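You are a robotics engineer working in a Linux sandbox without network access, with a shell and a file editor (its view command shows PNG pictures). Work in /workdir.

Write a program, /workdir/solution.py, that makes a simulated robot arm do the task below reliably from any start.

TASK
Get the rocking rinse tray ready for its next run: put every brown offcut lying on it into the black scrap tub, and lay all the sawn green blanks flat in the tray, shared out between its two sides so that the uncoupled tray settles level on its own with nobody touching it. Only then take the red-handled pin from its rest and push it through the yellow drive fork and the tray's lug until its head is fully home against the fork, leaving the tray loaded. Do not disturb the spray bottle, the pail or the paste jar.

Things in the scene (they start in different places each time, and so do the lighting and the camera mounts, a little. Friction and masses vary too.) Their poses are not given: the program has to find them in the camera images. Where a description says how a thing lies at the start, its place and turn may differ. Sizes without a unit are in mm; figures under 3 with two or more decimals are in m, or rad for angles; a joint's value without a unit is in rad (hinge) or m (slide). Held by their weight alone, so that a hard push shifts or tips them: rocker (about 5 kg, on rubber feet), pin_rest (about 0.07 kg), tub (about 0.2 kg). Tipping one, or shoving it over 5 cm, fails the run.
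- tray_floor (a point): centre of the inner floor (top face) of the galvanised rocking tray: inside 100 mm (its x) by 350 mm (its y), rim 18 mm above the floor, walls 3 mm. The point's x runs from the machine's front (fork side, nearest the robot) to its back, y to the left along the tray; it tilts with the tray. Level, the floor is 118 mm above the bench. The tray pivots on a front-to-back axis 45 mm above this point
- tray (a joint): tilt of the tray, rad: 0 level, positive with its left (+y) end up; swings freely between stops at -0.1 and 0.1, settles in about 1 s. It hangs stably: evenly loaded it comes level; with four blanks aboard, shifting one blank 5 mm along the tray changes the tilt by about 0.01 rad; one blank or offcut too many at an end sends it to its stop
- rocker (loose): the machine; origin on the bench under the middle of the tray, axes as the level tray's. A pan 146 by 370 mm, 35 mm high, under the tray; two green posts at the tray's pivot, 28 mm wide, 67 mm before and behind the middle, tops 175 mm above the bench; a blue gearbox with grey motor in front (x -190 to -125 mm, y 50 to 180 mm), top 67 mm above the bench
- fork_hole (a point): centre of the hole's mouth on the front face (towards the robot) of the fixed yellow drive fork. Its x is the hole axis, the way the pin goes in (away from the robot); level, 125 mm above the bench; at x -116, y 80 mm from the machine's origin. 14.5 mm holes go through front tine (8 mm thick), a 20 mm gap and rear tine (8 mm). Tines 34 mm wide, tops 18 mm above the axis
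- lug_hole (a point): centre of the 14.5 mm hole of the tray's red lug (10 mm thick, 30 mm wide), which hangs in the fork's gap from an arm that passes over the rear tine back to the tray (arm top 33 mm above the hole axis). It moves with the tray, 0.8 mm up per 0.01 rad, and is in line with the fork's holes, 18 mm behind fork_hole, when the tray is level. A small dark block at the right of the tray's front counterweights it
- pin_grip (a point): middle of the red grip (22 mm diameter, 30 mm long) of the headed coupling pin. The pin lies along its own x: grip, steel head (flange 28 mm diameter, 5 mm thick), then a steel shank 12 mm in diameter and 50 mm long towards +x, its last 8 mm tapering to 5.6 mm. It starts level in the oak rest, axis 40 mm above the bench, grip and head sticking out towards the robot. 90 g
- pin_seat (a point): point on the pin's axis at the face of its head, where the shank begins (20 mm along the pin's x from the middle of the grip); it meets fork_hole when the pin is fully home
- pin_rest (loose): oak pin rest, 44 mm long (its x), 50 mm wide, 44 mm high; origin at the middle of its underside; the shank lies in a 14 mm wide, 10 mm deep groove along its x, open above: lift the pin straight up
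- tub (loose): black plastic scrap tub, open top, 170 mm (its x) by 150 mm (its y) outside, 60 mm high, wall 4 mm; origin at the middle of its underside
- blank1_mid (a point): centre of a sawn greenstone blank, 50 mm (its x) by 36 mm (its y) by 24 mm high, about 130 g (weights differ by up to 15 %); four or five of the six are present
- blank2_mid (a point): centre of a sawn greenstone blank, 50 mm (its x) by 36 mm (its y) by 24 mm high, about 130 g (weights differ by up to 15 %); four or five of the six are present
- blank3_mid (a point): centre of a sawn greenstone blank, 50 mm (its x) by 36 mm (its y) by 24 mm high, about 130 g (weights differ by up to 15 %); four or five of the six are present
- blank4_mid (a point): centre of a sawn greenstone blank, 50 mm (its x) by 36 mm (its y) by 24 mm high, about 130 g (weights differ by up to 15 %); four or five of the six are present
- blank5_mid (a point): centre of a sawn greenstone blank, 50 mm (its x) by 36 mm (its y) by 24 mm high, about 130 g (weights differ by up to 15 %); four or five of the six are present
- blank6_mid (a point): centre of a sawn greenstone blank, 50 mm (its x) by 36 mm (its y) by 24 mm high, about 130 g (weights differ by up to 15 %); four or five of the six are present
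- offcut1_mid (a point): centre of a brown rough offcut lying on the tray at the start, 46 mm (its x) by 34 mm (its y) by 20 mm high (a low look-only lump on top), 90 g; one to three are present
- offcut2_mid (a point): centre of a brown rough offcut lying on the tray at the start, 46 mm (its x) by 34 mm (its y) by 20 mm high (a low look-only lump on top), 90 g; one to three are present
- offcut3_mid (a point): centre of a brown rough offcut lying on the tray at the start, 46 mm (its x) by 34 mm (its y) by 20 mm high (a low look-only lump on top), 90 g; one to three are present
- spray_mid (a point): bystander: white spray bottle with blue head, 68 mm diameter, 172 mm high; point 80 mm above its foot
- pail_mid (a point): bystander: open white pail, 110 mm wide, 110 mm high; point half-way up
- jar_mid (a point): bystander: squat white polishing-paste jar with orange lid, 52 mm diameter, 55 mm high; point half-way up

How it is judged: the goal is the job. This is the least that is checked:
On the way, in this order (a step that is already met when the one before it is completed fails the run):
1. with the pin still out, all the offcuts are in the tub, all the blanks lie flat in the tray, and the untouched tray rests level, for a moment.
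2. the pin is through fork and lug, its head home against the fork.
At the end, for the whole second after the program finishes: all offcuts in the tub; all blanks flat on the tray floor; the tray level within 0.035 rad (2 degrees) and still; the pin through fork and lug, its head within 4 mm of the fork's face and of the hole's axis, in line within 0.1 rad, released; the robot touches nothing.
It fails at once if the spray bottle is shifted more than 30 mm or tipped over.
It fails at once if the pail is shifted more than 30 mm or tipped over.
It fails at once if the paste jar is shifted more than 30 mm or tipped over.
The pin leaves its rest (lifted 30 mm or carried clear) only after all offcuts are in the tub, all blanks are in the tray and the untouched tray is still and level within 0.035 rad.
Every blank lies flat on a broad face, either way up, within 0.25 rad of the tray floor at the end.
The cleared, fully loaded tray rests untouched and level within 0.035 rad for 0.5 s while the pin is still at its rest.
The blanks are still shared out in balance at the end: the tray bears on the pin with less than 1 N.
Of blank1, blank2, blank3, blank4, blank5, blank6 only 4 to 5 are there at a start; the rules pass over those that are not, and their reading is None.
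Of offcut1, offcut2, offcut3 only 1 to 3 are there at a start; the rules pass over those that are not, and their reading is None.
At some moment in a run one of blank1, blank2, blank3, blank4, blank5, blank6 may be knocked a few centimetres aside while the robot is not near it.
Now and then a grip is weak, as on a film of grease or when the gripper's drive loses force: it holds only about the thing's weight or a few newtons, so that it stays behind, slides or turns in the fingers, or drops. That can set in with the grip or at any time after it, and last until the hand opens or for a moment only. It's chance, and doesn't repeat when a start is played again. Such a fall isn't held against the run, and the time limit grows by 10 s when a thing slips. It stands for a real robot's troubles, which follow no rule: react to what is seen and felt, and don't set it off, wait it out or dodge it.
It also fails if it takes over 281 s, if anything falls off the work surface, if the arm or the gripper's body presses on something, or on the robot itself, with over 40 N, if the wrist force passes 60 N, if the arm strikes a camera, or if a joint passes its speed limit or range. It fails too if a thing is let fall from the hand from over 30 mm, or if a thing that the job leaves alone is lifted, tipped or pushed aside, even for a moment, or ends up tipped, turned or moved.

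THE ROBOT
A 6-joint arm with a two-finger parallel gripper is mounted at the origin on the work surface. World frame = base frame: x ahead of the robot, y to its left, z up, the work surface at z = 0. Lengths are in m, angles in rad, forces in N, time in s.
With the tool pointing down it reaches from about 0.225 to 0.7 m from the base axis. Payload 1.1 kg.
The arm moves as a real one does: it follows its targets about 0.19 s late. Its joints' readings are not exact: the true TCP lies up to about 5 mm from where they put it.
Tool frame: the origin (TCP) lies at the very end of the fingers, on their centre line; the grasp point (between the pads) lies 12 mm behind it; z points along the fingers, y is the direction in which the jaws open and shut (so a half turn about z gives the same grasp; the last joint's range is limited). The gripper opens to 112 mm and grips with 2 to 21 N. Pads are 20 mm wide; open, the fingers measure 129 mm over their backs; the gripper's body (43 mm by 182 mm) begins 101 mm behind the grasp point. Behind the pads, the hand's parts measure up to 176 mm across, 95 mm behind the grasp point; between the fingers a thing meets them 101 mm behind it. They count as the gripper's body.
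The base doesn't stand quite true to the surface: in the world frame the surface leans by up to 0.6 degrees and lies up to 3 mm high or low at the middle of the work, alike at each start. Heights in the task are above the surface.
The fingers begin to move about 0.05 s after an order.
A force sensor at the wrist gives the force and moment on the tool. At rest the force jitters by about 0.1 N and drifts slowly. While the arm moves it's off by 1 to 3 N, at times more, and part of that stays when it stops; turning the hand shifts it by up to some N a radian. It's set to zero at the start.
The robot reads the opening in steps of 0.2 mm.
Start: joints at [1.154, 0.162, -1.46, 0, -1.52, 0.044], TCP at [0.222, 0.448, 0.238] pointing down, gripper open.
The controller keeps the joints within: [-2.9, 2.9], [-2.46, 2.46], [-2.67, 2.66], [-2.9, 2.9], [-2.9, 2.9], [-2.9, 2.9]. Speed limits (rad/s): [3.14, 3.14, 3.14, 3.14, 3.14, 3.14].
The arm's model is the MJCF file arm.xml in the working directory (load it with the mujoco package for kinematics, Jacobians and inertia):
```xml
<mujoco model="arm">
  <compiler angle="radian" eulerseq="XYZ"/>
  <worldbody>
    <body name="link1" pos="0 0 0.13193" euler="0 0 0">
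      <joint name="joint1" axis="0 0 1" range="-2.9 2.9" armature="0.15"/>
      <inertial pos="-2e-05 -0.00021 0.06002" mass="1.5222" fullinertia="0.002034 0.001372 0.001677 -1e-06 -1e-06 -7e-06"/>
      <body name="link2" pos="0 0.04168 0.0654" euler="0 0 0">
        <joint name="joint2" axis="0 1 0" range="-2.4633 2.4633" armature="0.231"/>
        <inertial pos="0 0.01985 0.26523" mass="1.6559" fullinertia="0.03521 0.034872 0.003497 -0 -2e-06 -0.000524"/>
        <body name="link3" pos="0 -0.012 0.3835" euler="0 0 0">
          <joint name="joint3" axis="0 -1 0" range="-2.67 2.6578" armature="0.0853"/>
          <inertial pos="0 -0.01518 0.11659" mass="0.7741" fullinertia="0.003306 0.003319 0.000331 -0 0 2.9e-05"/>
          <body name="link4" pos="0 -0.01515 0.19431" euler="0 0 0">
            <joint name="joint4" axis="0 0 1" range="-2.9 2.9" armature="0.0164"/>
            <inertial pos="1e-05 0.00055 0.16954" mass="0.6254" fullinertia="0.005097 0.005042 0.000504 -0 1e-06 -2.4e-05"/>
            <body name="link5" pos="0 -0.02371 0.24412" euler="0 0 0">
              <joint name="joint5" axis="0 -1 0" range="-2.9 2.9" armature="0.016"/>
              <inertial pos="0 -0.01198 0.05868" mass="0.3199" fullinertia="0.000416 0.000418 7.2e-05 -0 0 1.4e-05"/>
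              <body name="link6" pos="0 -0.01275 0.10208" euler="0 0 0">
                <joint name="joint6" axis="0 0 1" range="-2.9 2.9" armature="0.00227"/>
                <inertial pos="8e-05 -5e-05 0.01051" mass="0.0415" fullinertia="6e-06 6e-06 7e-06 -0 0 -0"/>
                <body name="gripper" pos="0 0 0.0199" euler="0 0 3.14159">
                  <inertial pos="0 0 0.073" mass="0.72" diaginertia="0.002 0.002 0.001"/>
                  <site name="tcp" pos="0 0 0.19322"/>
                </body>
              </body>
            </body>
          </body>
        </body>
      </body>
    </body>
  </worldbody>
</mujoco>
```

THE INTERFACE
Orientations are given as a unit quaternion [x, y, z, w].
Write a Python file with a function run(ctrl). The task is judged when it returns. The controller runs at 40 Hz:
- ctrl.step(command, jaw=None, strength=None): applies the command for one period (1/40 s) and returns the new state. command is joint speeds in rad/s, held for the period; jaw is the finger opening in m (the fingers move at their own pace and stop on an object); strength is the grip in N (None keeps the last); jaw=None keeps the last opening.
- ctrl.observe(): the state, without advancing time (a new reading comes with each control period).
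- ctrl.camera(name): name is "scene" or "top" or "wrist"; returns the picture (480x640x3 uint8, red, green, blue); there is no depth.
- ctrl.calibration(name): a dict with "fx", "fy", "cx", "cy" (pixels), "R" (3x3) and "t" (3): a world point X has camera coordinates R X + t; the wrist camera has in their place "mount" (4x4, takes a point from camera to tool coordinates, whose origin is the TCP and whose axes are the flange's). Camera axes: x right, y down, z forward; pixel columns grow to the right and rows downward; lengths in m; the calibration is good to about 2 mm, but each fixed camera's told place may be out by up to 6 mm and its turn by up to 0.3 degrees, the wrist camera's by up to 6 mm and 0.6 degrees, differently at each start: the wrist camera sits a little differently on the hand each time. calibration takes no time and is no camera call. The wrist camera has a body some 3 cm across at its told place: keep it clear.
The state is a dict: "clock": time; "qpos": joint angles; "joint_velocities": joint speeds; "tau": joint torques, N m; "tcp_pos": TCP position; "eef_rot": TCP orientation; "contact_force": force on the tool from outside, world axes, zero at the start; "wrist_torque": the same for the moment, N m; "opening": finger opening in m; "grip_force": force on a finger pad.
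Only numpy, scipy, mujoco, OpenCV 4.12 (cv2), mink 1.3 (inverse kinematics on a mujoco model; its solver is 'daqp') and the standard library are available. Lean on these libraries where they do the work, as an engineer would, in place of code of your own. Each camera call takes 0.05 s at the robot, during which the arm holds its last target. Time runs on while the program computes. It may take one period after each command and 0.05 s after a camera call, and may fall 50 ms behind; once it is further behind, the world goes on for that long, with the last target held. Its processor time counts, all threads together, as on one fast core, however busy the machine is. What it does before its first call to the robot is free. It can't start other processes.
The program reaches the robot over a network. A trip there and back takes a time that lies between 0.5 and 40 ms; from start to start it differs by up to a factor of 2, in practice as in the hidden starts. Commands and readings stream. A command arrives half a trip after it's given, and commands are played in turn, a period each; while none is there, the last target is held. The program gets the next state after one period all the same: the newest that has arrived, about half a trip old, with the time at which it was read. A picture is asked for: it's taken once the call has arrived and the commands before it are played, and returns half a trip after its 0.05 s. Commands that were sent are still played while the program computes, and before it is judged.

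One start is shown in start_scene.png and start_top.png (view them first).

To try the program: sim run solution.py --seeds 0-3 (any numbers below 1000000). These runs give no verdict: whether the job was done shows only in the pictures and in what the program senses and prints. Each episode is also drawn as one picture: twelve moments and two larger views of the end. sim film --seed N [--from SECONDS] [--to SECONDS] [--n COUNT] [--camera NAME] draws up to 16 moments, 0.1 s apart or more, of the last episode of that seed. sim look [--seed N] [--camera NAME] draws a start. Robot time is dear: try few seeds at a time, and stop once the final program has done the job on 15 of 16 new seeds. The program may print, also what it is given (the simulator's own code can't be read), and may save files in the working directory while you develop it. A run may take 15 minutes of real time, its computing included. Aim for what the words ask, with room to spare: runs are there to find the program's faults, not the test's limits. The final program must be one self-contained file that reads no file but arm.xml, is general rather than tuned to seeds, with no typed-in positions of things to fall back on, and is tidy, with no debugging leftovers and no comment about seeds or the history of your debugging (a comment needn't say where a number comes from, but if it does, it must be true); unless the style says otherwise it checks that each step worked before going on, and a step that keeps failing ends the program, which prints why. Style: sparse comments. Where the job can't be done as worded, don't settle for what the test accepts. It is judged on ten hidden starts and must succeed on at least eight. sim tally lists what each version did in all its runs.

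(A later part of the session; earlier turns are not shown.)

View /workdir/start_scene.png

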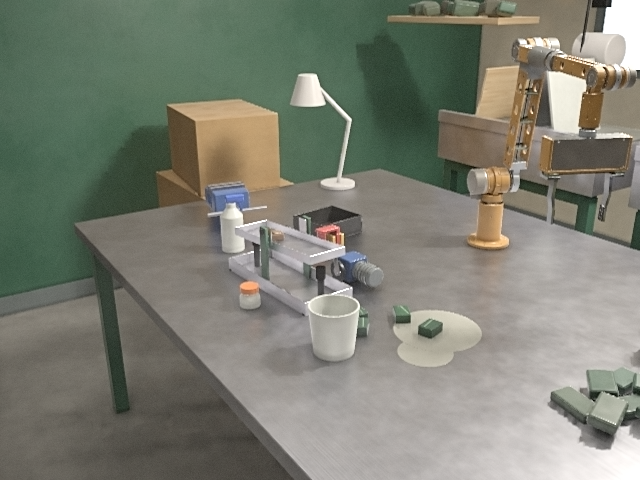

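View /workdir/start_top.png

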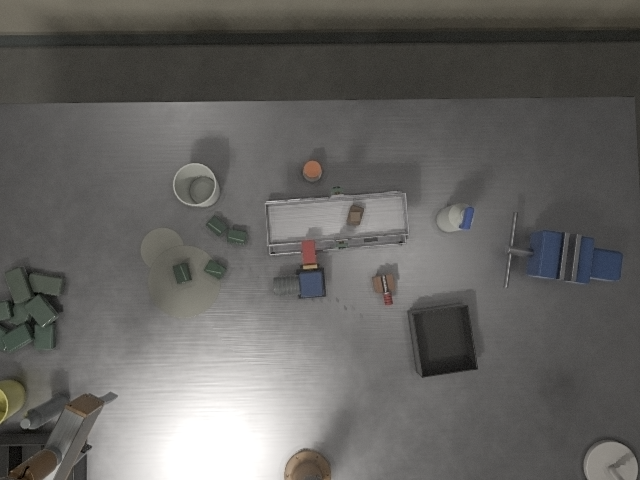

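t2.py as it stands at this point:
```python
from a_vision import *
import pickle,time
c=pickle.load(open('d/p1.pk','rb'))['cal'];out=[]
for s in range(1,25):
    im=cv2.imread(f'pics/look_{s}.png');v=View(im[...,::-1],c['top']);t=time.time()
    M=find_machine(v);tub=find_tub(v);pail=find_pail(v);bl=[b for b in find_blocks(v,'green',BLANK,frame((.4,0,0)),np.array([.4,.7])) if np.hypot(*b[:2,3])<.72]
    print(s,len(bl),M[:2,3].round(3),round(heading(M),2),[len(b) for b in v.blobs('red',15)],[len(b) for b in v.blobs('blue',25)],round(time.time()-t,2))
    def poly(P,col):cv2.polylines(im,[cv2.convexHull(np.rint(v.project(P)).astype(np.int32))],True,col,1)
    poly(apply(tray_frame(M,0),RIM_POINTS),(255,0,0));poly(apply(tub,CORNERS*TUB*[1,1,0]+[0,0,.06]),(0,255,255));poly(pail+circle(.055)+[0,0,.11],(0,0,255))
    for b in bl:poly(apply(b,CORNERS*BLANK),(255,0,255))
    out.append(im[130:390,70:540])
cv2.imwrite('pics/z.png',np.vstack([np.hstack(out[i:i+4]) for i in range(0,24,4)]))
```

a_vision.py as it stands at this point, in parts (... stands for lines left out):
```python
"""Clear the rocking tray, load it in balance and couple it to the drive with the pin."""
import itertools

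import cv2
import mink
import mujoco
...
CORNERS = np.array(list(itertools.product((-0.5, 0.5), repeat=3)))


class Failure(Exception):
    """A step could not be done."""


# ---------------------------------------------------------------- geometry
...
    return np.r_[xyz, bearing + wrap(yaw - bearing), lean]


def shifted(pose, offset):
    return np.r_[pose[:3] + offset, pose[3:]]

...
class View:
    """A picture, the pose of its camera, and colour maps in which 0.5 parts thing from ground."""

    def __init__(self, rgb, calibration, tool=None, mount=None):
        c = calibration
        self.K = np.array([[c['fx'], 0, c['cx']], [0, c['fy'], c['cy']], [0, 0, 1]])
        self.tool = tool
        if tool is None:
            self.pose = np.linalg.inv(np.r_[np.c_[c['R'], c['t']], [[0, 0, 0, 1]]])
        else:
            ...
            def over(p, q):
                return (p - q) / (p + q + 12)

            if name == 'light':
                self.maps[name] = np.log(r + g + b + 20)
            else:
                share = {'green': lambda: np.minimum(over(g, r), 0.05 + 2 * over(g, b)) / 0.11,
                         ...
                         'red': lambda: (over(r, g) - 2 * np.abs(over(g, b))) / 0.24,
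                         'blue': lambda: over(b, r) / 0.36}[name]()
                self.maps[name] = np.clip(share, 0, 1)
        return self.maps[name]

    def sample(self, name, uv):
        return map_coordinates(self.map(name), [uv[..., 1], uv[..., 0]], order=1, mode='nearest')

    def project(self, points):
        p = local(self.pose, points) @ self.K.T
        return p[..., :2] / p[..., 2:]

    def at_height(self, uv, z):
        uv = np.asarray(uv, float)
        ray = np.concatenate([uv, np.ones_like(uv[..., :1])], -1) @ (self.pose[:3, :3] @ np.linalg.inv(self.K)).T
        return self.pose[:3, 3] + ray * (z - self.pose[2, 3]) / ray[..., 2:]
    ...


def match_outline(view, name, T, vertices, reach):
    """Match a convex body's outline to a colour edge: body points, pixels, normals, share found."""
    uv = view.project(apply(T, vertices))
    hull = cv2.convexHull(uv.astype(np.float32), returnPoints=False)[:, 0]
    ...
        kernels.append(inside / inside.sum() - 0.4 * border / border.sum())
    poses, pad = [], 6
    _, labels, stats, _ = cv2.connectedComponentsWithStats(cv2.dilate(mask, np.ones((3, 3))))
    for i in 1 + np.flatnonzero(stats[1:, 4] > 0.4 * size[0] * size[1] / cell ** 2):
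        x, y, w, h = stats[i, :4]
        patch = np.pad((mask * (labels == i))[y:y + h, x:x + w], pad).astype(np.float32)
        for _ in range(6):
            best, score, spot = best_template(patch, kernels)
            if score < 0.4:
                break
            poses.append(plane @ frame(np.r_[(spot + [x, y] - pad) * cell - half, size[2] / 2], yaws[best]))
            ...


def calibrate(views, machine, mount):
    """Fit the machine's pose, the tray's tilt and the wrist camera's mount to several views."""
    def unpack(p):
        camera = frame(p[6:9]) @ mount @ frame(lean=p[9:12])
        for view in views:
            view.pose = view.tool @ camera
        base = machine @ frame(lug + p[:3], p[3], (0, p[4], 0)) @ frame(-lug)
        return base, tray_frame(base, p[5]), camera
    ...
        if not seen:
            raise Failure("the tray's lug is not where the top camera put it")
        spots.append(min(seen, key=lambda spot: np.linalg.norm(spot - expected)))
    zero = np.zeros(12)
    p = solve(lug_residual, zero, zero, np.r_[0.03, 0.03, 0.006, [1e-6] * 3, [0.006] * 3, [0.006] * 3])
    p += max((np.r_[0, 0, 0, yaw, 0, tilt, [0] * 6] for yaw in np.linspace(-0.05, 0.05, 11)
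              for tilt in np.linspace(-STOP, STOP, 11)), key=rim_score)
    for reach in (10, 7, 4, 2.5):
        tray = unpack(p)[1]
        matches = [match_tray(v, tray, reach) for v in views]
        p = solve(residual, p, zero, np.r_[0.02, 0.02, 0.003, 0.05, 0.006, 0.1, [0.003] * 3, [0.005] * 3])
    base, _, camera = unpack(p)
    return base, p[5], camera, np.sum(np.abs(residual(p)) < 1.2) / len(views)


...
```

```bash
cd /workdir; python3 - <<'E'
s=open('a_vision.py').read()
a=s.index("            if name == 'light':\n");b=s.index("        return self.maps[name]")
s=s[:a]+'''            def relative(tint, faint, strong):
                # Glare washes colours out, so a tint is judged against the strongest one near by.
                level = cv2.dilate(cv2.erode(cv2.blur(tint, (3, 3)), np.ones((3, 3))), np.ones((11, 11)))
                return cv2.GaussianBlur(tint, (0, 0), 0.7) / np.clip(level, faint, strong)

            if name == 'light':
                self.maps[name] = np.log(r + g + b + 20)
            else:
                share = {'green': lambda: relative(np.minimum(over(g, r), 0.01 + 2 * over(g, b)),
                                                   0.008 + 1.2 / (g + 6), 0.11),
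                         'brown': lambda: relative(np.minimum(over(r, g), 1.5 * over(g, b)), 0.05, 0.11),
                         'red': lambda: relative(over(r, g) - 2 * np.abs(over(g, b)), 0.14, 0.28),
                         'blue': lambda: over(b, r) / 0.22}[name]()
                self.maps[name] = np.clip(share, 0, 1)
'''+s[b:]
s=s.replace("def __init__(self, rgb, calibration, tool=None, mount=None):","def __init__(self, rgb, calibration, tool=None, mount=None, distortion=0.0):").replace("        self.tool = tool\n","        self.tool, self.distortion = tool, distortion\n")
s=s.replace('''        p = local(self.pose, points) @ self.K.T
        return p[..., :2] / p[..., 2:]
''','''        p = local(self.pose, points)
        p = p[..., :2] / p[..., 2:]
        p *= 1 + self.distortion * np.minimum(np.sum(p * p, axis=-1, keepdims=True), 2)
        return p * self.K.diagonal()[:2] + self.K[:2, 2]
''')
s=s.replace("view.pose = view.tool @ camera","view.pose, view.distortion = view.tool @ camera, p[12]").replace("np.zeros(12)","np.zeros(13)").replace("[0.006] * 3, [0.006] * 3])","[0.006] * 6, 1e-6])").replace("tilt, [0] * 6]","tilt, [0] * 7]").replace("[0.003] * 3, [0.005] * 3])","[0.003] * 3, [0.005] * 3, 0.02])").replace("return base, p[5], camera, np.sum","return base, camera, p[12], np.sum")
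s=s.replace("Fit the machine's pose, the tray's tilt and the wrist camera's mount to several views.","Fit several views of the tray: machine's pose, camera's mount and distortion, edge points per view.")
s=s.replace("> 0.4 * size[0]","> 0.35 * size[0]").replace("if score < 0.4:","if score < 0.35:").replace("body points, pixels, normals, share found.","body points, pixels, normals.")
s=s.replace("import itertools\n","import itertools\nfrom collections import deque, namedtuple\n")
s=s.replace('''def shifted(''','''def pose_of(tool):
    axis = np.cross(-UP, tool[:3, 2])
    lean = axis * np.arccos(np.clip(-tool[2, 2], -1, 1)) / max(np.linalg.norm(axis), 1e-9)
    return tool_pose(tool[:3, 3], heading(frame(lean=-lean) @ tool), lean)


def shifted(''')
s=s.replace('''

class Failure''','''SAFE_Z = 0.215
PAD_DEPTH = 0.012
GRIP_N = 21
LEVEL = 0.012
# Places along the tray in the order of loading: the last has a short lever, so its weight matters least.
SLOTS = {4: (-0.100, 0.100, -0.032, 0.032), 5: (-0.143, 0.132, -0.090, 0.078, 0.023)}

Kind = namedtuple('Kind', 'colour size')
Block = namedtuple('Block', 'kind pose dims quality')
Grasp = namedtuple('Grasp', 'turn hold width opening room')
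BLANKS, OFFCUTS = Kind('green', BLANK), Kind('brown', OFFCUT)


class Failure''',1)
open('a_vision.py','w').write(s)
E
cat > b_rest.py <<'E'


def identify(view, kind, rough):
    """Fit a block lying flat or, where that fits badly, standing on a narrow face."""
    fits = []
    for order in ((0, 1, 2), (0, 2, 1), (2, 0, 1), (1, 2, 0), (2, 1, 0)):
        dims = kind.size[list(order)]
        start = rough @ frame((0, 0, (dims[2] - kind.size[2]) / 2))
        pose, quality = fit_body([view], kind.colour, start, CORNERS * dims, (0.01, 0.01, 0.001, 0.3, 0))
        fits.append(Block(kind, pose, dims, quality))
        if fits[0].quality > 0.75:
            break
    best = max(fits, key=lambda block: block.quality)
    return best if best.quality > max(fits[0].quality + 0.15, 0.65) else fits[0]


PIN_GRIP = np.concatenate([circle(0.011, 16)[:, [2, 0, 1]] + [x, 0, 0] for x in (-0.015, 0.015)])


def find_grips(view, z):
    """Poses of the red patches that are of the pin grip's size, x towards the shank."""
    poses = []
    for blob in view.blobs('red', 20):
        points = view.at_height(blob, z)
        centre = points.mean(0)
        variance, axes = np.linalg.eigh(np.cov(points[:, :2].T))
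        width, length = np.sqrt(12 * np.abs(variance))
        if 0.011 < width < 0.030 and 0.019 < length < 0.044:
            shank = np.stack(np.meshgrid(np.linspace(0.024, 0.06, 12), np.linspace(-0.014, 0.014, 15), 0), -1)
            ways = [frame(centre, np.arctan2(axes[1, 1], axes[0, 1]) + turn) for turn in (0, np.pi)]
            poses.append(max(ways, key=lambda T: np.median(view.sample('light', view.project(apply(T, shank))).std(0))))
    return poses


# --------------------------------------------------------------- clearance

def box_points(T, low, high):
    """Points on the sides and top of a box."""
    axes = [np.linspace(a, b, int((b - a) / 0.007) + 2) for a, b in zip(low, high)]
    grid = np.stack(np.meshgrid(*axes, indexing='ij'), -1)
    shell = np.ones(grid.shape[:3], bool)
    shell[1:-1, 1:-1, :-1] = False
    return apply(T, grid[shell])


def wall_points(T, half, low, high):
    points = box_points(np.eye(4), (-half[0], -half[1], low), (half[0], half[1], high))
    return apply(T, points[np.any(np.abs(points[:, :2]) > np.array(half[:2]) - 1e-6, axis=1)])


def column_points(centre, radius, height):
    return np.concatenate([circle(radius, 48) + [centre[0], centre[1], z] for z in np.arange(height, 0, -0.008)])


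def machine_points(machine, tilt):
    tray = tray_frame(machine, tilt)
    return np.concatenate([
        wall_points(machine, (0.073, 0.185), 0, 0.035),
        wall_points(tray, RIM, -0.08, RIM[2]),
        box_points(machine, (0.053, -0.016, 0.1), (0.078, 0.016, 0.175)),
        box_points(machine, (-0.078, -0.016, 0.1), (-0.053, 0.016, 0.175)),
        box_points(machine, (-0.19, 0.05, 0), (-0.125, 0.18, 0.067)),
        box_points(machine, (-0.116, 0.063, 0), (-0.08, 0.097, 0.143)),
        box_points(tray, LUG_ARM_MID - LUG_ARM / 2, LUG_ARM_MID + LUG_ARM / 2)])


def block_points(blocks):
    return np.concatenate([np.zeros((0, 3))] + [box_points(b.pose, -b.dims / 2, b.dims / 2) for b in blocks])


def clearance(tool, opening, points):
    """Least distance from the points to the fingers, the gripper's body and the camera."""
    p = local(tool, points)
    p[:, 1] = np.abs(p[:, 1])
    p = p[(p[:, 1] < 0.115) & (p[:, 0] > -0.05) & (p[:, 0] < 0.13)]
    jaw = opening / 2
    parts = (((-0.010, jaw, -0.026), (0.010, jaw + 0.009, 0.0)),
             ((-0.013, jaw, -0.105), (0.013, jaw + 0.014, -0.026)),
             ((-0.026, -0.1, -0.20), (0.026, 0.095, -0.105)),
             ((0.0, -0.1, -0.20), (0.108, 0.035, -0.150)))
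    return min(np.maximum(low - p, p - high).max(1).min(initial=0.02) for low, high in parts)


def reachable(tool):
    pose = pose_of(tool)
    wrist = apply(tool, (0, 0, -0.315)) - 0.197 * UP
    return (abs(pose[3] - np.arctan2(pose[1], pose[0])) < 2.4 and np.linalg.norm(pose[4:]) < 0.9
            and 0.26 < np.linalg.norm(wrist) < 0.80 and np.hypot(*wrist[:2]) > 0.2)


def wrist_turn(tool):
    return abs(wrap(heading(tool) - np.arctan2(tool[1, 3], tool[0, 3])))


def plan_grasp(block, obstacles):
    """The plainest grasp with room to spare, or else the roomiest.

    The tool goes to block.pose @ turn @ hold, where turn leads to a frame whose z leaves a broad face.
    """
    size, options = block.kind.size, []
    for R in Rotation.create_group('O').as_matrix().round():
        if R[2, 2] < 0 or not np.allclose(np.abs(R.T) @ block.dims, size):
            continue
        turn = np.eye(4)
        turn[:3, :3] = R
        leans = (0, 0.2, -0.2, 0.4, -0.4, 0.6, -0.6) if R[2, 2] else (0.8, -0.8)
        for axis, lean, slide in itertools.product((0, 1), leans, (0, 0.008, -0.008)):
            hold = (frame(yaw=(1 - axis) * np.pi / 2) @ tool_frame([slide, 0, 0.019 - size[2] / 2, 0, 0, lean, 0])
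                    @ frame((0, 0, PAD_DEPTH)))
            tool = block.pose @ turn @ hold
            cost = 6 * abs(lean) + 150 * abs(slide) + 0.5 * axis + 0.4 * wrist_turn(tool)
            options += [(cost + extra, tool, Grasp(turn, hold, size[axis], size[axis] + gap, 0))
                        for extra, gap in ((0, 0.018), (0.9, 0.009))]
    near = obstacles[np.linalg.norm(obstacles[:, :2] - block.pose[:2, 3], axis=1) < 0.2]
    best, best_score = None, -np.inf
    for cost, tool, grasp in sorted(options, key=lambda option: option[0]):
        if 0.007 - 0.0008 * cost < best_score:
            break
        if reachable(tool):
            room = min(clearance(tool, grasp.opening, near), 0.007)
            if room - 0.0008 * cost > best_score:
                best, best_score = grasp._replace(room=room), room - 0.0008 * cost
    return best


# ------------------------------------------------------------------ motion

class Arm:
    def __init__(self, ctrl):
        self.ik = mink.Configuration(mujoco.MjModel.from_xml_path('arm.xml'))
        self.task = mink.FrameTask('tcp', 'site', position_cost=1.0, orientation_cost=0.3)
        self.limits = [mink.ConfigurationLimit(self.ik.model, min_distance_from_limits=0.05)]
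        self.ctrl = ctrl
        self.state = ctrl.observe()
        self.q = np.array(self.state['qpos'])
        self.ik.update(self.q)
        self.pose = pose_of(self.tool())
        self.trail = deque([self.pose] * 18, maxlen=18)
        self.forces = deque([np.zeros(3)] * 8, maxlen=8)
        self.trim = np.zeros(3)

    def tool(self):
        return frame(self.state['tcp_pos'], lean=Rotation.from_quat(self.state['eef_rot']).as_rotvec())

    def force(self, samples=2):
        return np.mean(list(self.forces)[-samples:], axis=0)

    def servo(self, pose, trimming=True, **grip):
        """One period towards pose. In slow motion an integrator takes up the joints' play."""
        self.pose = np.array(pose)
        self.trail.append(self.pose)
        if np.linalg.norm(self.pose - self.trail[0]) > 0.016:
            self.trim *= 1 - min(1.0, np.linalg.norm((self.pose - self.trail[-2])[:2]) / 0.05)
        elif trimming:
            self.trim = np.clip(self.trim + 2.5 * DT * (self.trail[-10][:3] - self.state['tcp_pos']), -0.004, 0.004)
        self.task.set_target(mink.SE3.from_matrix(tool_frame(shifted(self.pose, self.trim))))
        for _ in range(2):
            step = mink.solve_ik(self.ik, [self.task], 1.0, 'daqp', damping=1e-4, limits=self.limits)
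            self.ik.integrate_inplace(step, 1.0)
        speed = (self.ik.q - self.q) / DT
        speed /= max(1.0, np.abs(speed).max() / 2.5)
        self.q += speed * DT
        self.state = self.ctrl.step(speed, **grip)
        self.forces.append(np.array(self.state['contact_force']))

    def hold(self, seconds, **options):
        for _ in range(max(1, round(seconds / DT))):
            self.servo(self.pose, **options)

    def move(self, *poses, speed=0.55, limit=25.0):
        """Straight minimum-jerk legs with rounded corners. Stops and returns False on a collision."""
        start, legs, end, last = self.pose, [], 0.0, 0.0
        for delta in np.diff([start, *poses], axis=0):
            length, angle = np.linalg.norm(delta[:3]), np.linalg.norm(delta[3:])
            if length + angle > 1e-6:
                span = max(0.2, 1.875 * length / speed, np.sqrt(2.4 * length), 0.95 * angle, np.sqrt(0.7 * angle))
                begin = end - 0.35 * min(span, last)
                legs.append((begin, span, delta))
                end, last = begin + span, span
        rest = self.force(8)
        for t in np.arange(DT, end + DT, DT):
            pose = start.copy()
            for begin, span, delta in legs:
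                u = np.clip((t - begin) / span, 0, 1)
                pose += delta * u ** 3 * (10 - 15 * u + 6 * u * u)
            self.servo(pose)
            if np.linalg.norm(self.force() - rest) > limit:
                self.halt()
                return False
        return True

    def halt(self):
        self.pose = np.r_[self.state['tcp_pos'], self.pose[3:]]
        self.hold(0.15, trimming=False)

    def travel(self, pose, **options):
        """Go up, across above everything on the bench, and down."""
        over = [np.r_[p[:2], max(p[2], SAFE_Z), p[3:]] for p in (self.pose, pose)]
        if not self.move(*over, pose, **options):
            raise Failure('the hand ran into something on its way')

    def lower(self, pose, speed=0.03, limit=4.0):
        """Creep to pose; stops and returns False on meeting something underneath."""
        rest = self.force(4)
        steps = int(np.linalg.norm((pose - self.pose)[:3]) / speed / DT) + 1
        for target in [*np.linspace(self.pose, pose, steps + 1)[1:], *[pose] * 8]:
            self.servo(target)
            if (self.force() - rest)[2] > limit:
                self.halt()
                return False
        return True

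    def jaws(self, opening):
        """Open or shut the fingers and wait until they have stopped."""
        seen = deque(maxlen=4)
        for i in range(60):
            self.servo(self.pose, trimming=False, jaw=opening, strength=GRIP_N)
            seen.append(self.state['opening'])
            if i >= 9 and np.ptp(seen) < 0.0003:
                break

    def holds(self, width):
        return abs(self.state['opening'] - width) < 0.005

    def push(self, axes, engaged, home):
        """Push along the x of axes until blocked, giving way sideways. Returns the distance gone."""
        start, rest, offset = self.pose, self.force(8), np.zeros(3)
        for _ in range(int(12 / DT)):
            force = (self.force() - rest) @ axes
            if force[0] < -9 or np.linalg.norm(force) > 20 or offset[0] > home + 0.014:
                break
            careful = offset[0] < engaged + 0.004 or offset[0] > home - 0.004
            offset[0] += DT * (0.012 if careful else 0.022) * np.clip(1 + force[0] / 8, 0.2, 1)
            offset[1:] += DT * np.clip(0.002 * (force[1:] - np.clip(force[1:], -0.7, 0.7)), -0.008, 0.008)
            self.servo(shifted(start, axes @ offset), trimming=offset[0] < engaged)
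        return (self.state['tcp_pos'] - start[:3]) @ axes[:, 0]


# --------------------------------------------------------------------- job

def stiffness(count):
    """Sum of the blanks' places along the tray, m, that tilts it by one radian."""
    return 0.5 + (count - 4) * (FLOOR_DROP - BLANK[2] / 2)


class Job:
    def __init__(self, ctrl):
        self.ctrl, self.arm = ctrl, Arm(ctrl)
        self.park = self.arm.pose
        self.mount, self.distortion = np.array(ctrl.calibration('wrist')['mount']), 0.0
        self.first_top = top = self.top_view()
        self.machine, self.tub = find_machine(top), find_tub(top)
        self.tilt, self.tilt_errors, self.uneven = 0.0, [], 0.0
        self.tray, self.tray_view = tray_frame(self.machine, 0), None
        self.blanks, self.offcuts, self.phantoms = [], [], []
        self.mishaps = 0
        self.fixtures = np.concatenate([wall_points(self.tub, TUB / 2 - 0.002, 0, TUB[2]), *self.bystanders(top)])
        self.blank_count = int(np.clip(len(self.on_bench(top, BLANKS)), 4, 5))

    def mishap(self, what):
        self.mishaps += 1
        print(f"{self.arm.state['clock']:.0f} s: {what}")
        if self.mishaps > 8:
            raise Failure(f'too many failed tries; the last: {what}')

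    # Looking

    def top_view(self):
        return View(self.ctrl.camera('top'), self.ctrl.calibration('top'))

    def wrist_view(self, settle=0.45):
        self.arm.hold(settle)
        rgb = self.ctrl.camera('wrist')
        self.arm.state = self.ctrl.observe()
        return View(rgb, self.ctrl.calibration('wrist'), self.arm.tool(), self.mount, self.distortion)

    def look_down_on(self, point, yaw=None, z=SAFE_Z):
        bearing = np.arctan2(point[1], point[0])
        for turn, back in ((bearing if yaw is None else yaw, 0.08), (bearing, 0.08), (bearing, 0.0)):
            pose = tool_pose(apply(frame((point[0], point[1], z), turn), (-back, 0, 0)), turn)
            if reachable(tool_frame(pose)):
                self.arm.travel(pose)
                return self.wrist_view()
        raise Failure('a thing lies out of reach')

    def over_machine(self, xyz, yaw=0.0, pitch=0.0):
        return pose_of(self.machine @ tool_frame([*xyz, yaw, 0, pitch, 0]))

    def bystanders(self, top):
        """Obstacle points for the pail, the jar and the tall blue things, such as the bottle's head."""
        yield column_points(find_pail(top), 0.062, 0.115)
        for blob in top.blobs('blue', 40):
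            if np.linalg.norm(local(self.machine, top.at_height(blob.mean(0), 0.067))[:2] - (-0.157, 0.08)) > 0.07:
                yield column_points(top.at_height(blob.mean(0), 0.165), 0.05, 0.177)
        for blob in top.blobs('brown', 200):
            lid = top.at_height(blob, 0.055)
            radius = cv2.minEnclosingCircle(lid[:, :2].astype(np.float32))[1]
            if 0.022 < radius < 0.033 and abs(local(self.machine, lid.mean(0))[0]) > 0.085:
                yield column_points(lid.mean(0), 0.032, 0.058)

    def on_bench(self, view, kind):
        """Rough poses of the blocks within reach that are not in the tray."""
        if view.tool is None:
            found = find_blocks(view, *kind, frame((0.4, 0, 0)), np.array([0.4, 0.7]), 0.0025)
        else:
            found = find_blocks(view, *kind, frame(np.r_[view.pose[:2, 3], self.machine[2, 3]]), np.array([0.14, 0.14]))
        poses = []
        for T in found:
            in_line = local(self.machine, view.at_height(view.project(T[:3, 3]), 0.135))
            if 0.22 < np.hypot(*T[:2, 3]) < 0.74 and np.any(np.abs(in_line[:2]) > (0.07, 0.172)):
                poses.append(T)
        return poses

    def survey(self):
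        views = []
        for spot, yaw, pitch in (((-0.04, 0.0, 0.23), 1.5, 0), ((-0.15, 0.03, 0.22), 0, -0.55),
                                 ((-0.05, 0.11, 0.23), -1.5, 0), ((-0.10, 0.0, 0.26), 0, 0)):
            self.arm.travel(self.over_machine(spot, yaw, pitch))
            views.append(self.wrist_view(0.6))
        self.machine, self.mount, self.distortion, support = calibrate(views, self.machine, self.mount)
        if support < 50:
            raise Failure('the wrist views of the tray do not agree')

    def read_tilt(self):
        for x in (-0.10, -0.13, -0.07):
            self.arm.travel(self.over_machine((x, 0.0, 0.26)))
            self.tray_view = self.wrist_view()
            tilt, self.tray, support = fit_tilt(self.tray_view, self.machine)
            if support >= 50:
                self.tilt = tilt - (np.median(self.tilt_errors) if self.tilt_errors else 0)
                return tilt
        raise Failure("the tray's tilt cannot be read")

    def inspect(self):
        """Read the tray's tilt and what lies on it."""
        seen_tilt = self.read_tilt()
        self.blanks, self.offcuts = (
            [block for block in (identify(self.tray_view, kind, T) for T in
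                                 find_blocks(self.tray_view, *kind, self.tray, RIM[:2] + 0.004))
             if block.quality > 0.25] for kind in (BLANKS, OFFCUTS))
        if self.blanks and not self.offcuts:
            lever, k = sum(map(self.place_of, self.blanks)), stiffness(len(self.blanks))
            error = seen_tilt + np.sign(lever) * STOP
            if abs(lever + self.uneven) > 1.5 * STOP * k and abs(error) < 0.025:
                self.tilt_errors.append(error)  # On a stop the true tilt is known.
            elif abs(self.tilt) < 0.9 * STOP:
                self.uneven = -self.tilt * k - lever

    def place_of(self, block):
        return local(self.tray, block.pose[:3, 3])[1]

    def corners_in_tray(self, block):
        return local(self.tray, apply(block.pose, CORNERS * block.dims))

    def lies_flat(self, block):
        corners = self.corners_in_tray(block)[:, :2]
        outline = cv2.convexHull(1000 * corners.astype(np.float32))
        for other in self.blanks:
            other_outline = cv2.convexHull(1000 * self.corners_in_tray(other)[:, :2].astype(np.float32))
            if other.quality < block.quality and cv2.intersectConvexConvex(outline, other_outline)[0] > 130:
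                return False
        return block.dims[2] == BLANK[2] and block.quality > 0.4 and np.all(np.abs(corners) < RIM[:2] + 0.001)

    # Blocks

    def obstacles(self, blocks=()):
        return np.concatenate([self.fixtures, machine_points(self.machine, self.tilt), block_points(blocks)])

    def pick(self, block, view, neighbours):
        """Grasp and lift a block seen in view. Returns the grasp, or None if it failed."""
        arm = self.arm
        grasp = plan_grasp(block, self.obstacles([b for b in neighbours if b is not block]))
        if grasp is None or grasp.room < -0.003:
            return self.mishap('no room to grasp a block')
        arm.hold(DT, jaw=grasp.opening)
        arm.travel(shifted(pose_of(block.pose @ grasp.turn @ grasp.hold), 0.045 * UP))
        close_view = self.wrist_view()
        spread = (0.01, 0.01, 0.003 if block.quality > 0.7 else 0.01, 0.2, 0)
        pose, quality = fit_body([view, close_view], block.kind.colour, block.pose, CORNERS * block.dims, spread)
        if quality < 0.25:
            return self.mishap('a block is no longer where it was seen')
        target = pose_of(pose @ grasp.turn @ grasp.hold)
        if not arm.move(shifted(target, 0.028 * UP), target, speed=0.075, limit=7):
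            arm.move(shifted(arm.pose, 0.003 * UP))
            if arm.pose[2] > target[2] + 0.009:
                return self.mishap('the fingers met something on the way down')
        arm.hold(0.15)
        arm.jaws(0.0)
        if arm.holds(grasp.width):
            arm.move(shifted(arm.pose, 0.025 * UP), speed=0.12)
            arm.hold(0.15)
        if not arm.holds(grasp.width):
            arm.jaws(grasp.opening)
            return self.mishap('a block did not come up with the fingers')
        return grasp

    def pick_from_bench(self, kind, rough_poses):
        rough = [Block(kind, T, kind.size, 0) for T in rough_poses]
        fixed, choices = self.obstacles(), []
        for block in sorted(rough, key=lambda b: -np.linalg.norm((b.pose - self.machine)[:2, 3])):
            grasp = plan_grasp(block, np.r_[fixed, block_points([b for b in rough if b is not block])])
            if grasp:
                choices.append((grasp.room, block.pose[:3, 3], heading(block.pose @ grasp.turn @ grasp.hold)))
                if grasp.room > 0.006:
                    break
        if not choices:
            raise Failure('a block lies out of reach')
        _, point, yaw = max(choices, key=lambda choice: choice[0])
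        view = self.look_down_on(point, yaw)
        blocks = [identify(view, kind, T) for T in self.on_bench(view, kind)]
        near = [b for b in blocks if b.quality > 0.35 and np.linalg.norm(b.pose[:3, 3] - point) < 0.08]
        if not near:
            self.phantoms.append(point)
            return self.mishap('no block where the top camera showed one')
        return self.pick(min(near, key=lambda b: np.linalg.norm(b.pose[:3, 3] - point)), view, blocks)

    def put(self, kind, grasp, goal):
        """Carry the held block to the pose goal and let go. Returns whether it got there."""
        arm = self.arm
        target = pose_of(goal @ grasp.hold)
        arm.travel(shifted(target, 0.05 * UP))
        view = self.wrist_view(0.25)
        if not arm.holds(grasp.width):
            self.mishap('a block slipped out of the fingers')
            return False
        expected = view.tool @ np.linalg.inv(grasp.hold)
        seen, _ = fit_body([view], kind.colour, expected, CORNERS * kind.size, (0.0005, 0.001, 0.01, 0, 0), (14, 7, 3))
        sag = np.clip(expected[2, 3] - seen[2, 3] - 0.003, 0, 0.015)
        if arm.move(shifted(target, (0.01 + sag) * UP), speed=0.11, limit=7):
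            arm.lower(shifted(target, 0.001 * UP), speed=0.02)
        arm.jaws(grasp.width + 0.010)
        arm.move(shifted(arm.pose, 0.03 * UP), speed=0.15)
        return True

    def tub_spot(self, grasp, taken):
        obstacles = self.obstacles()
        obstacles = obstacles[np.linalg.norm(obstacles[:, :2] - self.tub[:2, 3], axis=1) < 0.25]
        options = []
        for x, quarter in itertools.product((-0.046, 0.046, 0.0), range(4)):
            goal = self.tub @ frame((x, 0, self.machine[2, 3] + 0.008 + OFFCUT[2] / 2), quarter * np.pi / 2)
            tool = goal @ grasp.hold
            if reachable(tool):
                room = min(clearance(tool, grasp.width + 0.01, obstacles), 0.015)
                crowded = any(np.linalg.norm((goal - T)[:2, 3]) < 0.03 for T in taken)
                options.append((room - 0.012 * crowded - 0.002 * wrist_turn(tool), goal @ frame(0.02 * crowded * UP)))
        if not options:
            raise Failure('the tub is out of reach')
        return max(options, key=lambda option: option[0])[1]

    def clear_offcuts(self):
        self.inspect()
        total, scrapped = len(self.offcuts), []
        while self.offcuts or len(scrapped) < total:
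            if self.offcuts:
                fixed = self.obstacles()
                plans = [plan_grasp(b, np.r_[fixed, block_points([o for o in self.offcuts if o is not b])])
                         for b in self.offcuts]
                easiest = np.argmax([plan.room if plan else -1 for plan in plans])
                grasp = self.pick(self.offcuts[easiest], self.tray_view, self.offcuts)
            else:
                strays = self.stray_offcuts()
                if not strays:
                    break
                grasp = self.pick_from_bench(OFFCUTS, strays)
            if grasp:
                goal = self.tub_spot(grasp, scrapped)
                if self.put(OFFCUTS, grasp, goal):
                    scrapped.append(goal)
            self.inspect()
        if len(scrapped) < total:
            view = self.look_down_on(self.tub[:3, 3])
            if len(find_blocks(view, *OFFCUTS, self.tub, TUB[:2] / 2)) < total:
                raise Failure('a dropped offcut is neither in the tub nor to be found')

    def stray_offcuts(self):
        self.arm.travel(self.park)
        known = [T[:3, 3] for T in self.on_bench(self.first_top, OFFCUTS)] + self.phantoms
        return [T for T in self.on_bench(self.top_view(), OFFCUTS)
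                if all(np.linalg.norm(T[:3, 3] - point) > 0.025 for point in known)
                and np.any(np.abs(local(self.tub, T[:3, 3])[:2]) > TUB[:2] / 2)]

    def lay(self, grasp, wanted, others):
        """Lay the held blank in the free stretch of the tray that is nearest the place wanted."""
        obstacles, options = self.obstacles(), []
        lever = sum(map(self.place_of, others)) + self.uneven
        for quarter in range(4):
            turn = frame(yaw=quarter * np.pi / 2)
            jaws_lengthwise = abs((turn @ grasp.hold)[1, 1]) > 0.5
            y = self.free_place(wanted, BLANK[1 - quarter % 2] / 2 + 0.014 * jaws_lengthwise, others)
            if y is None:
                continue
            tilt = np.clip(-(lever + y) / stiffness(len(others) + 1), -STOP, STOP)
            goal = tray_frame(self.machine, tilt) @ frame((0, y, BLANK[2] / 2)) @ turn
            tool = goal @ grasp.hold
            if reachable(tool):
                tight = max(0.0, 0.004 - clearance(tool, grasp.width + 0.01, obstacles))
                options.append((abs(y - wanted) + 20 * tight + 0.004 * (quarter % 2) + 0.001 * wrist_turn(tool), goal))
        if not options:
            raise Failure('no free place is left in the tray')
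        self.put(BLANKS, grasp, min(options, key=lambda option: option[0])[1])

    def free_place(self, wanted, half, others):
        places = np.arange(-0.170 + half, 0.170 - half, 0.0005)
        for block in others:
            span = self.corners_in_tray(block)[:, 1]
            places = places[(places < span.min() - half - 0.004) | (places > span.max() + half + 0.004)]
        return places[np.abs(places - wanted).argmin()] if len(places) else None

    def next_place(self, others):
        """The next empty slot, shifted by its share of the imbalance that is foreseen."""
        places = [self.place_of(block) for block in others]
        slots = list(SLOTS[max(self.blank_count, min(len(places) + 1, 5))])
        for y in places[:len(slots) - 1]:
            slots.remove(min(slots, key=lambda slot: abs(slot - y)))
        return slots[0] - (sum(places) + self.uneven + sum(slots)) / len(slots)

    def rebalance(self):
        """Shift the blank that can take up most of the tilt, if possible within its own side."""
        shift, options = self.tilt * stiffness(len(self.blanks)), []
        if abs(self.tilt) > 0.9 * STOP:
            shift = max(shift, -sum(map(self.place_of, self.blanks)) - self.uneven, key=lambda s: s * self.tilt)
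        for block in self.blanks:
            others = [b for b in self.blanks if b is not block]
            wanted = self.place_of(block) + shift
            y = self.free_place(wanted, BLANK[1] / 2, others)
            if y is not None:
                cost = abs(y - wanted) + 0.3 * max(0.0, 0.02 - abs(y)) + 0.3 * np.ptp(self.corners_in_tray(block)[:, 1])
                options.append((cost, block, wanted, others))
        if not options:
            raise Failure('no blank can be shifted to level the tray')
        _, block, wanted, others = min(options, key=lambda option: option[0])
        grasp = self.pick(block, self.tray_view, others)
        if grasp:
            self.lay(grasp, wanted, others)

    def waiting_blanks(self):
        return [T for T in self.on_bench(self.top_view(), BLANKS)
                if all(np.linalg.norm(T[:3, 3] - point) > 0.015 for point in self.phantoms)]

    def load_blanks(self):
        """Returns once every blank lies flat in the tray and the tray rests level."""
        shifts = 0
        for _ in range(20):
            self.inspect()
            askew = [b for b in self.blanks if not self.lies_flat(b)]
            waiting = self.waiting_blanks() if len(self.blanks) < 5 else []
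            if not askew and not waiting and len(self.blanks) < self.blank_count:
                self.arm.travel(self.park)
                self.arm.hold(0.3)
                self.phantoms = []
                waiting = self.waiting_blanks()
                if not waiting:
                    raise Failure('a blank is missing')
            if askew or waiting:
                block = max(askew, key=lambda b: b.quality, default=None)
                others = [b for b in self.blanks if b is not block]
                grasp = self.pick(block, self.tray_view, others) if askew else self.pick_from_bench(BLANKS, waiting)
                if grasp:
                    self.lay(grasp, self.next_place(others), others)
            elif abs(self.settled_tilt()) < (LEVEL if shifts < 2 else 1.6 * LEVEL):
                return
            else:
                shifts += 1
                self.rebalance()
        raise Failure('the tray does not come level')

    def settled_tilt(self):
        for _ in range(8):
            before = self.tilt
            self.read_tilt()
            if abs(self.tilt - before) < 0.003:
                return self.tilt
        raise Failure('the tray does not come to rest')

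    # The pin

    def locate_pin(self, z):
        """Rough place of the pin's grip, looked for at height z."""
        for clear_view in (False, True):
            if clear_view:
                self.arm.travel(self.park)
                self.arm.hold(0.5)
            top = self.top_view()
            lug = top.project(apply(self.tray, LUG_ARM_MID))
            for T in find_grips(top, z):
                if 0.22 < np.hypot(*T[:2, 3]) < 0.74 and np.linalg.norm(top.project(T[:3, 3]) - lug) > 12:
                    return T[:3, 3]
        raise Failure('the pin is not to be seen')

    def take_pin(self, point, pitch):
        """Grip and lift the pin. Returns its pose in the tool's frame, or None if that failed."""
        arm = self.arm
        arm.hold(DT, jaw=0.05)
        view = self.look_down_on(point, z=0.16 if pitch == 0 else SAFE_Z)
        near = [T for T in find_grips(view, point[2]) if np.linalg.norm(T[:3, 3] - point) < 0.05]
        if not near:
            return self.mishap('the pin is not where it was seen')
        spread = (0.01, 0.01, 0.003, 0.2, 0)
        pin, _ = fit_body([view], 'red', near[0] @ frame(lean=(0, pitch, 0)), PIN_GRIP, spread, (6, 3, 3))
        hold = tool_frame([0, 0, -PAD_DEPTH if pitch == 0 else -0.007, 0, 0, 0, 0])
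        if not reachable(pin @ hold):
            raise Failure('the pin lies where the hand cannot take it')
        arm.move(shifted(pose_of(pin @ hold), 0.045 * UP))
        pin, quality = fit_body([view, self.wrist_view()], 'red', pin, PIN_GRIP, spread, (8, 4, 3))
        target = pose_of(pin @ hold)
        if quality < 0.35 or not arm.move(shifted(target, 0.03 * UP), target, speed=0.075, limit=7):
            return self.mishap('the fingers could not be put round the pin')
        arm.hold(0.7)
        arm.jaws(0.0)
        before = self.pin_in_hand(np.linalg.inv(hold))
        arm.move(shifted(arm.pose, 0.02 * UP), speed=0.08)
        return hold, before

    def pin_in_hand(self, expected):
        view = self.wrist_view(0.1)
        pin, quality = fit_body([view], 'red', view.tool @ expected, PIN_GRIP, (0.005, 0.001, 0.001, 0, 0.5), (12, 6, 3))
        return np.linalg.inv(view.tool) @ pin

    def couple(self):
        arm = self.arm
        hold, before = self.take_pin(self.locate_pin(0.04), 0)
        self.pin_in_hand(before)
        home = self.machine @ frame(FORK_HOLE - (0.02, 0, 0))
        arm.travel(pose_of(home @ frame((-0.058, 0, 0)) @ hold))
        arm.hold(1.0)
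        self.pin_in_hand(before)
        arm.hold(0.2)
        gone = arm.push(home[:3, :3], 0.012, 0.058)
        arm.halt()
        self.pin_in_hand(before)
        arm.jaws(0.05)
        view = self.look_down_on(home[:3, 3], heading(home))
        pin, quality = fit_body([view], 'red', home, PIN_GRIP, (0.01, 0.003, 0.001, 0.05, 0))
        print(gone, local(home, pin[:3, 3]), quality)


def run(ctrl):
    try:
        job = Job(ctrl)
        job.survey()
        job.clear_offcuts()
        job.load_blanks()
        job.couple()
    except Failure as failure:
        print(f'Stopped: {failure}')
E
cat > c_dev.py <<'E'

# ---- development harness
import pickle, os, traceback
np.set_printoptions(precision=4,suppress=True,linewidth=170)
_run=run; L=[]; PICS=[]; J=[]; F=[]
def log(*a): L.append('%6.1f '%(J[0].arm.state['clock'] if J else 0)+' '.join(str(round(x,4)) if isinstance(x,float) else str(x) for x in a))
def hook(o,n,f):
    g=getattr(o,n) if o else globals()[n]
    def w(*a,**k):
        r=g(*a,**k); f(r,*a,**k); return r
    setattr(o,n,w) if o else globals().__setitem__(n,w)
hook(Job,'__init__',lambda r,s,c:(J.append(s),log('count',s.blank_count,'tub',s.tub[:2,3],'M',s.machine[:3,3])))
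hook(None,'calibrate',lambda r,v,m,mo:log('calib',r[0][:3,3],Rotation.from_matrix(r[0][:3,:3]).as_rotvec(),'cam',r[1][:3,3]-mo[:3,3],Rotation.from_matrix(mo[:3,:3].T@r[1][:3,:3]).as_rotvec(),r[2],r[3]))
hook(None,'fit_tilt',lambda r,*a:log('  tilt',r[0],r[2]))
hook(Job,'inspect',lambda r,s:log('inspect',s.tilt,'err',np.array(s.tilt_errors),'uneven',float(s.uneven),[(b.kind.colour[0],*(local(s.tray,b.pose[:3,3])[:2]*1e3).round().tolist(),round(float(b.quality),2),int(b.dims[2]*1e3)) for b in s.blanks+s.offcuts]))
hook(None,'fit_body',lambda r,v,n,T,vert,sp,*a:(len(v)>1 or a) and log('  fit',n,len(v),r[0][:3,3],'d',local(T,r[0][:3,3])*1e3,Rotation.from_matrix(T[:3,:3].T@r[0][:3,:3]).as_rotvec(),r[1],'pic',len(PICS)-1))
hook(Job,'pick',lambda r,s,*a:log('pick',r and (float(r.width),round(float(r.opening),3),round(float(r.room),4)),s.arm.pose,s.arm.state['opening']))
hook(Job,'put',lambda r,s,k,g,goal:log('put',r,local(s.machine,goal[:3,3])))
hook(Job,'mishap',lambda r,s,w:log('MISHAP',w))
hook(Arm,'halt',lambda r,s:log('  halt',np.array(s.forces)[np.linalg.norm(s.forces,axis=1).argmax()]))
hook(Arm,'push',lambda r,s,*a:log('push',r,'tcp',local(J[0].machine,s.state['tcp_pos'])-FORK_HOLE,s.force()))
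class P:
    def __init__(s,c): s.c=c; s.observe=c.observe; s.calibration=c.calibration
    def step(s,*a,**k):
        r=s.c.step(*a,**k); F.append(np.r_[r['clock'],r['tcp_pos'],r['contact_force'],r['opening'],r['grip_force'],r['wrist_torque']]); return r
    def camera(s,n):
        i=s.c.camera(n); PICS.append((n,i,s.c.observe())); return i
def run(ctrl):
    try: _run(P(ctrl))
    except Exception: print(traceback.format_exc())
    finally:
        tag='%05d'%(abs(ctrl.calibration('top')['t'][0])*1e9%1e5); print('tag',tag)
        open(f'd/{tag}.log','w').write('\n'.join(L)+'\n')
        j=J[0]; print([l for l in L if 'inspect' in l][-1]); print([l for l in L if 'push' in l])
        pickle.dump(dict(pics=PICS,F=np.array(F),cal={n:ctrl.calibration(n) for n in('top','scene','wrist')},machine=j.machine,mount=j.mount,k=j.distortion),open(f'd/{tag}.pk','wb'))
E
cat > mk <<'E'
cat a_vision.py b_rest.py > solution.py; cat solution.py c_dev.py > dev.py
E
sh mk; python3 t2.py | cut -c1-100; sim run dev.py --seeds 1; cat d/*.log
```

```text
1 5 [ 0.625 -0.007] 0.13 [244, 89] [1566, 1491, 625, 186] 0.37
2 7 [ 0.632 -0.15 ] -0.16 [262, 87] [1450, 1446, 630, 206] 0.34
3 16 [ 0.678 -0.061] -0.01 [249, 88] [1581, 1532, 647, 204] 0.71
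4 14 [0.657 0.023] -0.16 [268, 86] [1613, 1455, 618, 171] 0.49
5 21 [0.718 0.015] -0.07 [216, 90] [1579, 1530, 709, 208] 0.71
6 20 [ 0.644 -0.044] -0.07 [243, 88] [1533, 1362, 454, 188] 0.59
7 4 [ 0.697 -0.068] -0.13 [265, 101] [1584, 1567, 696, 219] 0.34
8 9 [0.622 0.07 ] 0.04 [255, 76] [1458, 1439, 638, 175] 0.39
9 5 [0.708 0.047] 0.1 [250, 80] [1515, 1471, 662, 196] 0.32
10 4 [ 0.64  -0.095] -0.16 [258, 89] [1508, 1474, 539, 208] 0.3
11 6 [ 0.679 -0.145] -0.17 [260, 77] [1571, 1450, 615, 218] 0.38
12 5 [ 0.705 -0.025] -0.13 [262, 77] [692, 645, 502, 189] 0.3
13 5 [0.609 0.012] -0.05 [243, 81] [1522, 1462, 494, 191] 0.33
14 12 [0.638 0.047] 0.07 [269, 92] [1537, 1479, 649, 186] 0.42
15 7 [ 0.632 -0.087] -0.17 [258, 87] [1499, 1042, 480, 119] 0.37
16 4 [ 0.65  -0.145] -0.07 [247, 77] [1557, 1288, 643, 210] 0.34
17 11 [ 0.639 -0.125] -0.08 [257, 88] [1567, 1549, 525, 218] 0.45
18 5 [ 0.598 -0.093] -0.17 [252, 79] [1576, 1457, 496, 218] 0.36
19 7 [0.67  0.017] -0.14 [229, 78] [1210, 753, 541, 165] 0.32
20 4 [ 0.687 -0.116] -0.02 [251, 74] [1393, 977, 594, 166] 0.29
21 4 [ 0.687 -0.03 ] -0.11 [263, 88] [1500, 1494, 533, 195] 0.28
22 13 [ 0.54  -0.105] 0.04 [274, 90] [1574, 1511, 614, 203] 0.48
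23 7 [ 0.716 -0.031] -0.17 [232, 82] [1484, 1436, 655, 189] 0.36
24 5 [ 0.642 -0.112] -0.05 [238, 93] [1554, 1532, 632, 215] 0.33
seed 1: ran (123.13 s, 2.98 s of it while the program computed)
  peaks (forces smoothed over 0.04 s; joint_speed as a share of its limit): {'wrist_N': 9.12, 'joint_speed': 0.7}
  printed:
    0.05848937720687557 [ 0.0004 -0.0001 -0.0011] 0.6428571428571429
    tag 89809
     105.6 inspect -0.0009 err [-0.0084 -0.0072] uneven 0.026 [('g', -1.0, -143.0, 0.8, 24), ('g', -1.0, -93.0, 0.64, 24), ('g', -0.0, 1.0, 0.95, 24), ('g', 1.0, 77.0, 0.68, 24), ('g', 0.0, 133.0, 0.84, 24)]
    [' 119.7 push 0.0585 tcp [-0.0195 -0.     -0.0147] [-9.7148 -1.1517  0.7545]']
seed 1 drawn, picture: /workdir/pics/film_3_1.png
1 run
   0.0 count 5 tub [ 0.376 -0.428] M [ 0.6253 -0.0068  0.    ]
   9.5 calib [ 0.6253 -0.0108 -0.0009] [ 0.     -0.0002  0.1424] cam [ 0.0032  0.0016 -0.0006] [0.0003 0.0067 0.0035] 0.0015 107.75
  10.5   tilt 0.0512 118
  10.5 inspect 0.0512 err [] uneven 0.0 [('b', 3.0, -118.0, 0.61, 20), ('b', -11.0, -10.0, 0.86, 20), ('b', 2.0, 80.0, 0.59, 20)]
  12.1   fit brown 2 [ 0.6445 -0.1216  0.1187] d [ 2.6381 -0.0362 -2.0284] [ 0.     -0.     -0.0217] 0.6161 pic 6
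  14.1 pick (0.046, 0.064, 0.007) [ 0.6445 -0.1214  0.1407  0.0092  0.0507  0.0072  0.    ] 0.0459
  16.6   fit brown 1 [ 0.377  -0.4252  0.0711] d [ 0.005  -3.0268  0.0131] [-0.  0.  0.] 0.625 pic 7
  18.7 put True [-0.306  -0.3776  0.0181]
  21.3   tilt -0.1107 126
  21.3 inspect -0.1107 err [] uneven 0.0 [('b', -11.0, -10.0, 0.84, 20), ('b', 2.0, 81.0, 0.59, 20)]
  22.7   fit brown 2 [ 0.6162 -0.0256  0.1255] d [-0.2063  0.0543 -2.3144] [ 0.     -0.     -0.0075] 0.7232 pic 9
  24.7 pick (0.046, 0.064, 0.007) [ 0.6162 -0.0259  0.1475 -0.1467 -0.1096 -0.0154  0.    ] 0.0459
  27.2   fit brown 1 [ 0.421  -0.4286  0.073 ] d [-0.4922 -1.5991  2.3289] [-0. -0. -0.] 0.5179 pic 10
  29.3 put True [-0.2604 -0.3841  0.018 ]
  31.7   tilt -0.1117 125
  31.7 inspect -0.1117 err [] uneven 0.0 [('b', 2.0, 81.0, 0.61, 20)]
  33.1   fit brown 2 [0.6157 0.065  0.113 ] d [ 0.4303  0.1351 -4.5152] [ 0.     -0.     -0.0005] 0.5179 pic 12
  35.2 pick (0.034, 0.052, 0.007) [ 0.6157  0.0647  0.135  -0.2424 -0.1106 -0.0157  0.    ] 0.0339
  38.1   fit brown 1 [ 0.3299 -0.4283  0.0699] d [-0.9125  0.4644 -0.7537] [-0. -0. -0.] 0.5357 pic 13
  39.2   halt [-1.3753  1.138   6.1669]
  39.9 put True [-0.3515 -0.371   0.0181]
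  42.4   tilt -0.0083 117
  42.4 inspect -0.0083 err [] uneven 0.0 []
  42.9   tilt -0.0088 119
  42.9 inspect -0.0088 err [] uneven 0.0 []
  46.8   fit green 2 [0.4865 0.5016 0.0062] d [-0.2621 -0.4797 -4.224 ] [-0.      0.     -0.0105] 0.8661 pic 18
  48.9 pick (0.036, 0.054, 0.007) [0.4865 0.5016 0.0262 0.7883 0.     0.     0.    ] 0.0359
  52.2   fit green 1 [ 0.6467 -0.1459  0.1668] d [-1.3094  0.9698 -0.8163] [-0. -0.  0.] 0.6964 pic 19
  54.2 put True [ 0.     -0.139   0.1159]
  56.5   tilt 0.0916 114
  56.5 inspect 0.0916 err [-0.0084] uneven 0.0 [('g', -1.0, -144.0, 0.89, 24)]
  60.2   fit green 2 [0.4604 0.3698 0.0065] d [ 0.4286  0.1697 -3.5247] [-0.      0.     -0.0098] 0.75 pic 23
  62.2 pick (0.05, 0.068, 0.007) [0.4604 0.3698 0.0265 0.95   0.     0.     0.    ] 0.0499
  64.2   fit green 1 [0.6059 0.119  0.1819] d [-0.4106 -2.9779 -3.0921] [-0. -0. -0.] 0.7321 pic 24
  66.3 put True [-0.      0.1329  0.1336]
  68.5   tilt 0.0165 119
  68.5 inspect 0.0249 err [-0.0084] uneven 0.0004 [('g', -1.0, -144.0, 0.86, 24), ('g', 0.0, 133.0, 0.89, 24)]
  72.3   fit green 2 [0.5465 0.3398 0.008 ] d [ 0.5735  0.0814 -2.1195] [-0.     -0.      0.0102] 0.75 pic 28
  74.3 pick (0.05, 0.068, 0.0067) [ 0.5465  0.3398  0.028  -0.4745  0.      0.      0.    ] 0.0499
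  76.8   fit green 1 [ 0.6386 -0.0912  0.1679] d [-0.7993 -3.299  -5.1239] [ 0. -0. -0.] 0.6429 pic 29
  79.0 put True [-0.     -0.0863  0.1212]
  81.2   tilt 0.0928 120
  81.2 inspect 0.1012 err [-0.0084 -0.0072] uneven 0.0004 [('g', -1.0, -143.0, 0.71, 24), ('g', -1.0, -91.0, 0.77, 24), ('g', 0.0, 132.0, 0.84, 24)]
  84.8   fit green 2 [0.6013 0.3463 0.0074] d [-0.1249  0.5749 -2.5681] [-0.      0.     -0.0035] 0.7946 pic 33
  86.8 pick (0.036, 0.054, 0.007) [0.6013 0.3463 0.0274 0.2506 0.     0.     0.    ] 0.0359
  88.7   fit green 1 [0.6135 0.0704 0.1844] d [ 0.0119  0.9012 -1.2163] [ 0. -0.  0.] 0.4643 pic 34
  90.8 put True [0.     0.0794 0.1337]
  92.1   tilt -0.0069 120
  92.1 inspect 0.0009 err [-0.0084 -0.0072] uneven 0.0252 [('g', -1.0, -143.0, 0.8, 24), ('g', -1.0, -93.0, 0.66, 24), ('g', 1.0, 77.0, 0.68, 24), ('g', 1.0, 133.0, 0.84, 24)]
  95.7   fit green 2 [0.4394 0.2684 0.0079] d [-0.2854  0.1624 -2.1177] [-0.     0.    -0.007] 0.7589 pic 38
  97.7 pick (0.05, 0.068, 0.007) [0.4394 0.2684 0.0279 1.3339 0.     0.     0.    ] 0.0499
 101.3   fit green 1 [ 0.6254 -0.008   0.1834] d [-0.2162 -1.5004  2.3679] [0. 0. 0.] 0.5893 pic 39
 103.4 put True [0.     0.0005 0.13  ]
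 105.6   tilt -0.0087 117
 105.6 inspect -0.0009 err [-0.0084 -0.0072] uneven 0.026 [('g', -1.0, -143.0, 0.8, 24), ('g', -1.0, -93.0, 0.64, 24), ('g', -0.0, 1.0, 0.95, 24), ('g', 1.0, 77.0, 0.68, 24), ('g', 0.0, 133.0, 0.84, 24)]
 106.4   tilt -0.0062 123
 107.9   fit red 1 [ 0.449  -0.19    0.0366] d [-0.3759 -0.1128 -3.3677] [-0.     -0.      0.0442] 0.8393 pic 43
 109.0   fit red 2 [ 0.4488 -0.19    0.0382] d [-0.2118 -0.0269  1.6172] [ 0.     -0.     -0.0028] 0.7411 pic 44
 111.2   fit red 1 [ 0.4476 -0.1887  0.0378] d [-0.9583  1.4655 -0.1997] [ 0.     -0.2597 -0.    ] 0.4821 pic 45
 111.8   fit red 1 [ 0.4481 -0.1889  0.0553] d [-0.2259 -0.0082 -0.4917] [-0.      0.0451 -0.    ] 0.4464 pic 46
 114.5   fit red 1 [0.4197 0.0425 0.1221] d [-0.223  -0.0401 -0.4482] [-0.      0.0294 -0.    ] 0.4821 pic 47
 119.7 push 0.0585 tcp [-0.0195 -0.     -0.0147] [-9.7148 -1.1517  0.7545]
 119.8   halt [-9.9174 -1.1361  0.9198]
 120.0   fit red 1 [0.4783 0.0503 0.1202] d [-0.6467 -0.0544 -0.7168] [-0.      0.0255 -0.    ] 0.5536 pic 48
```

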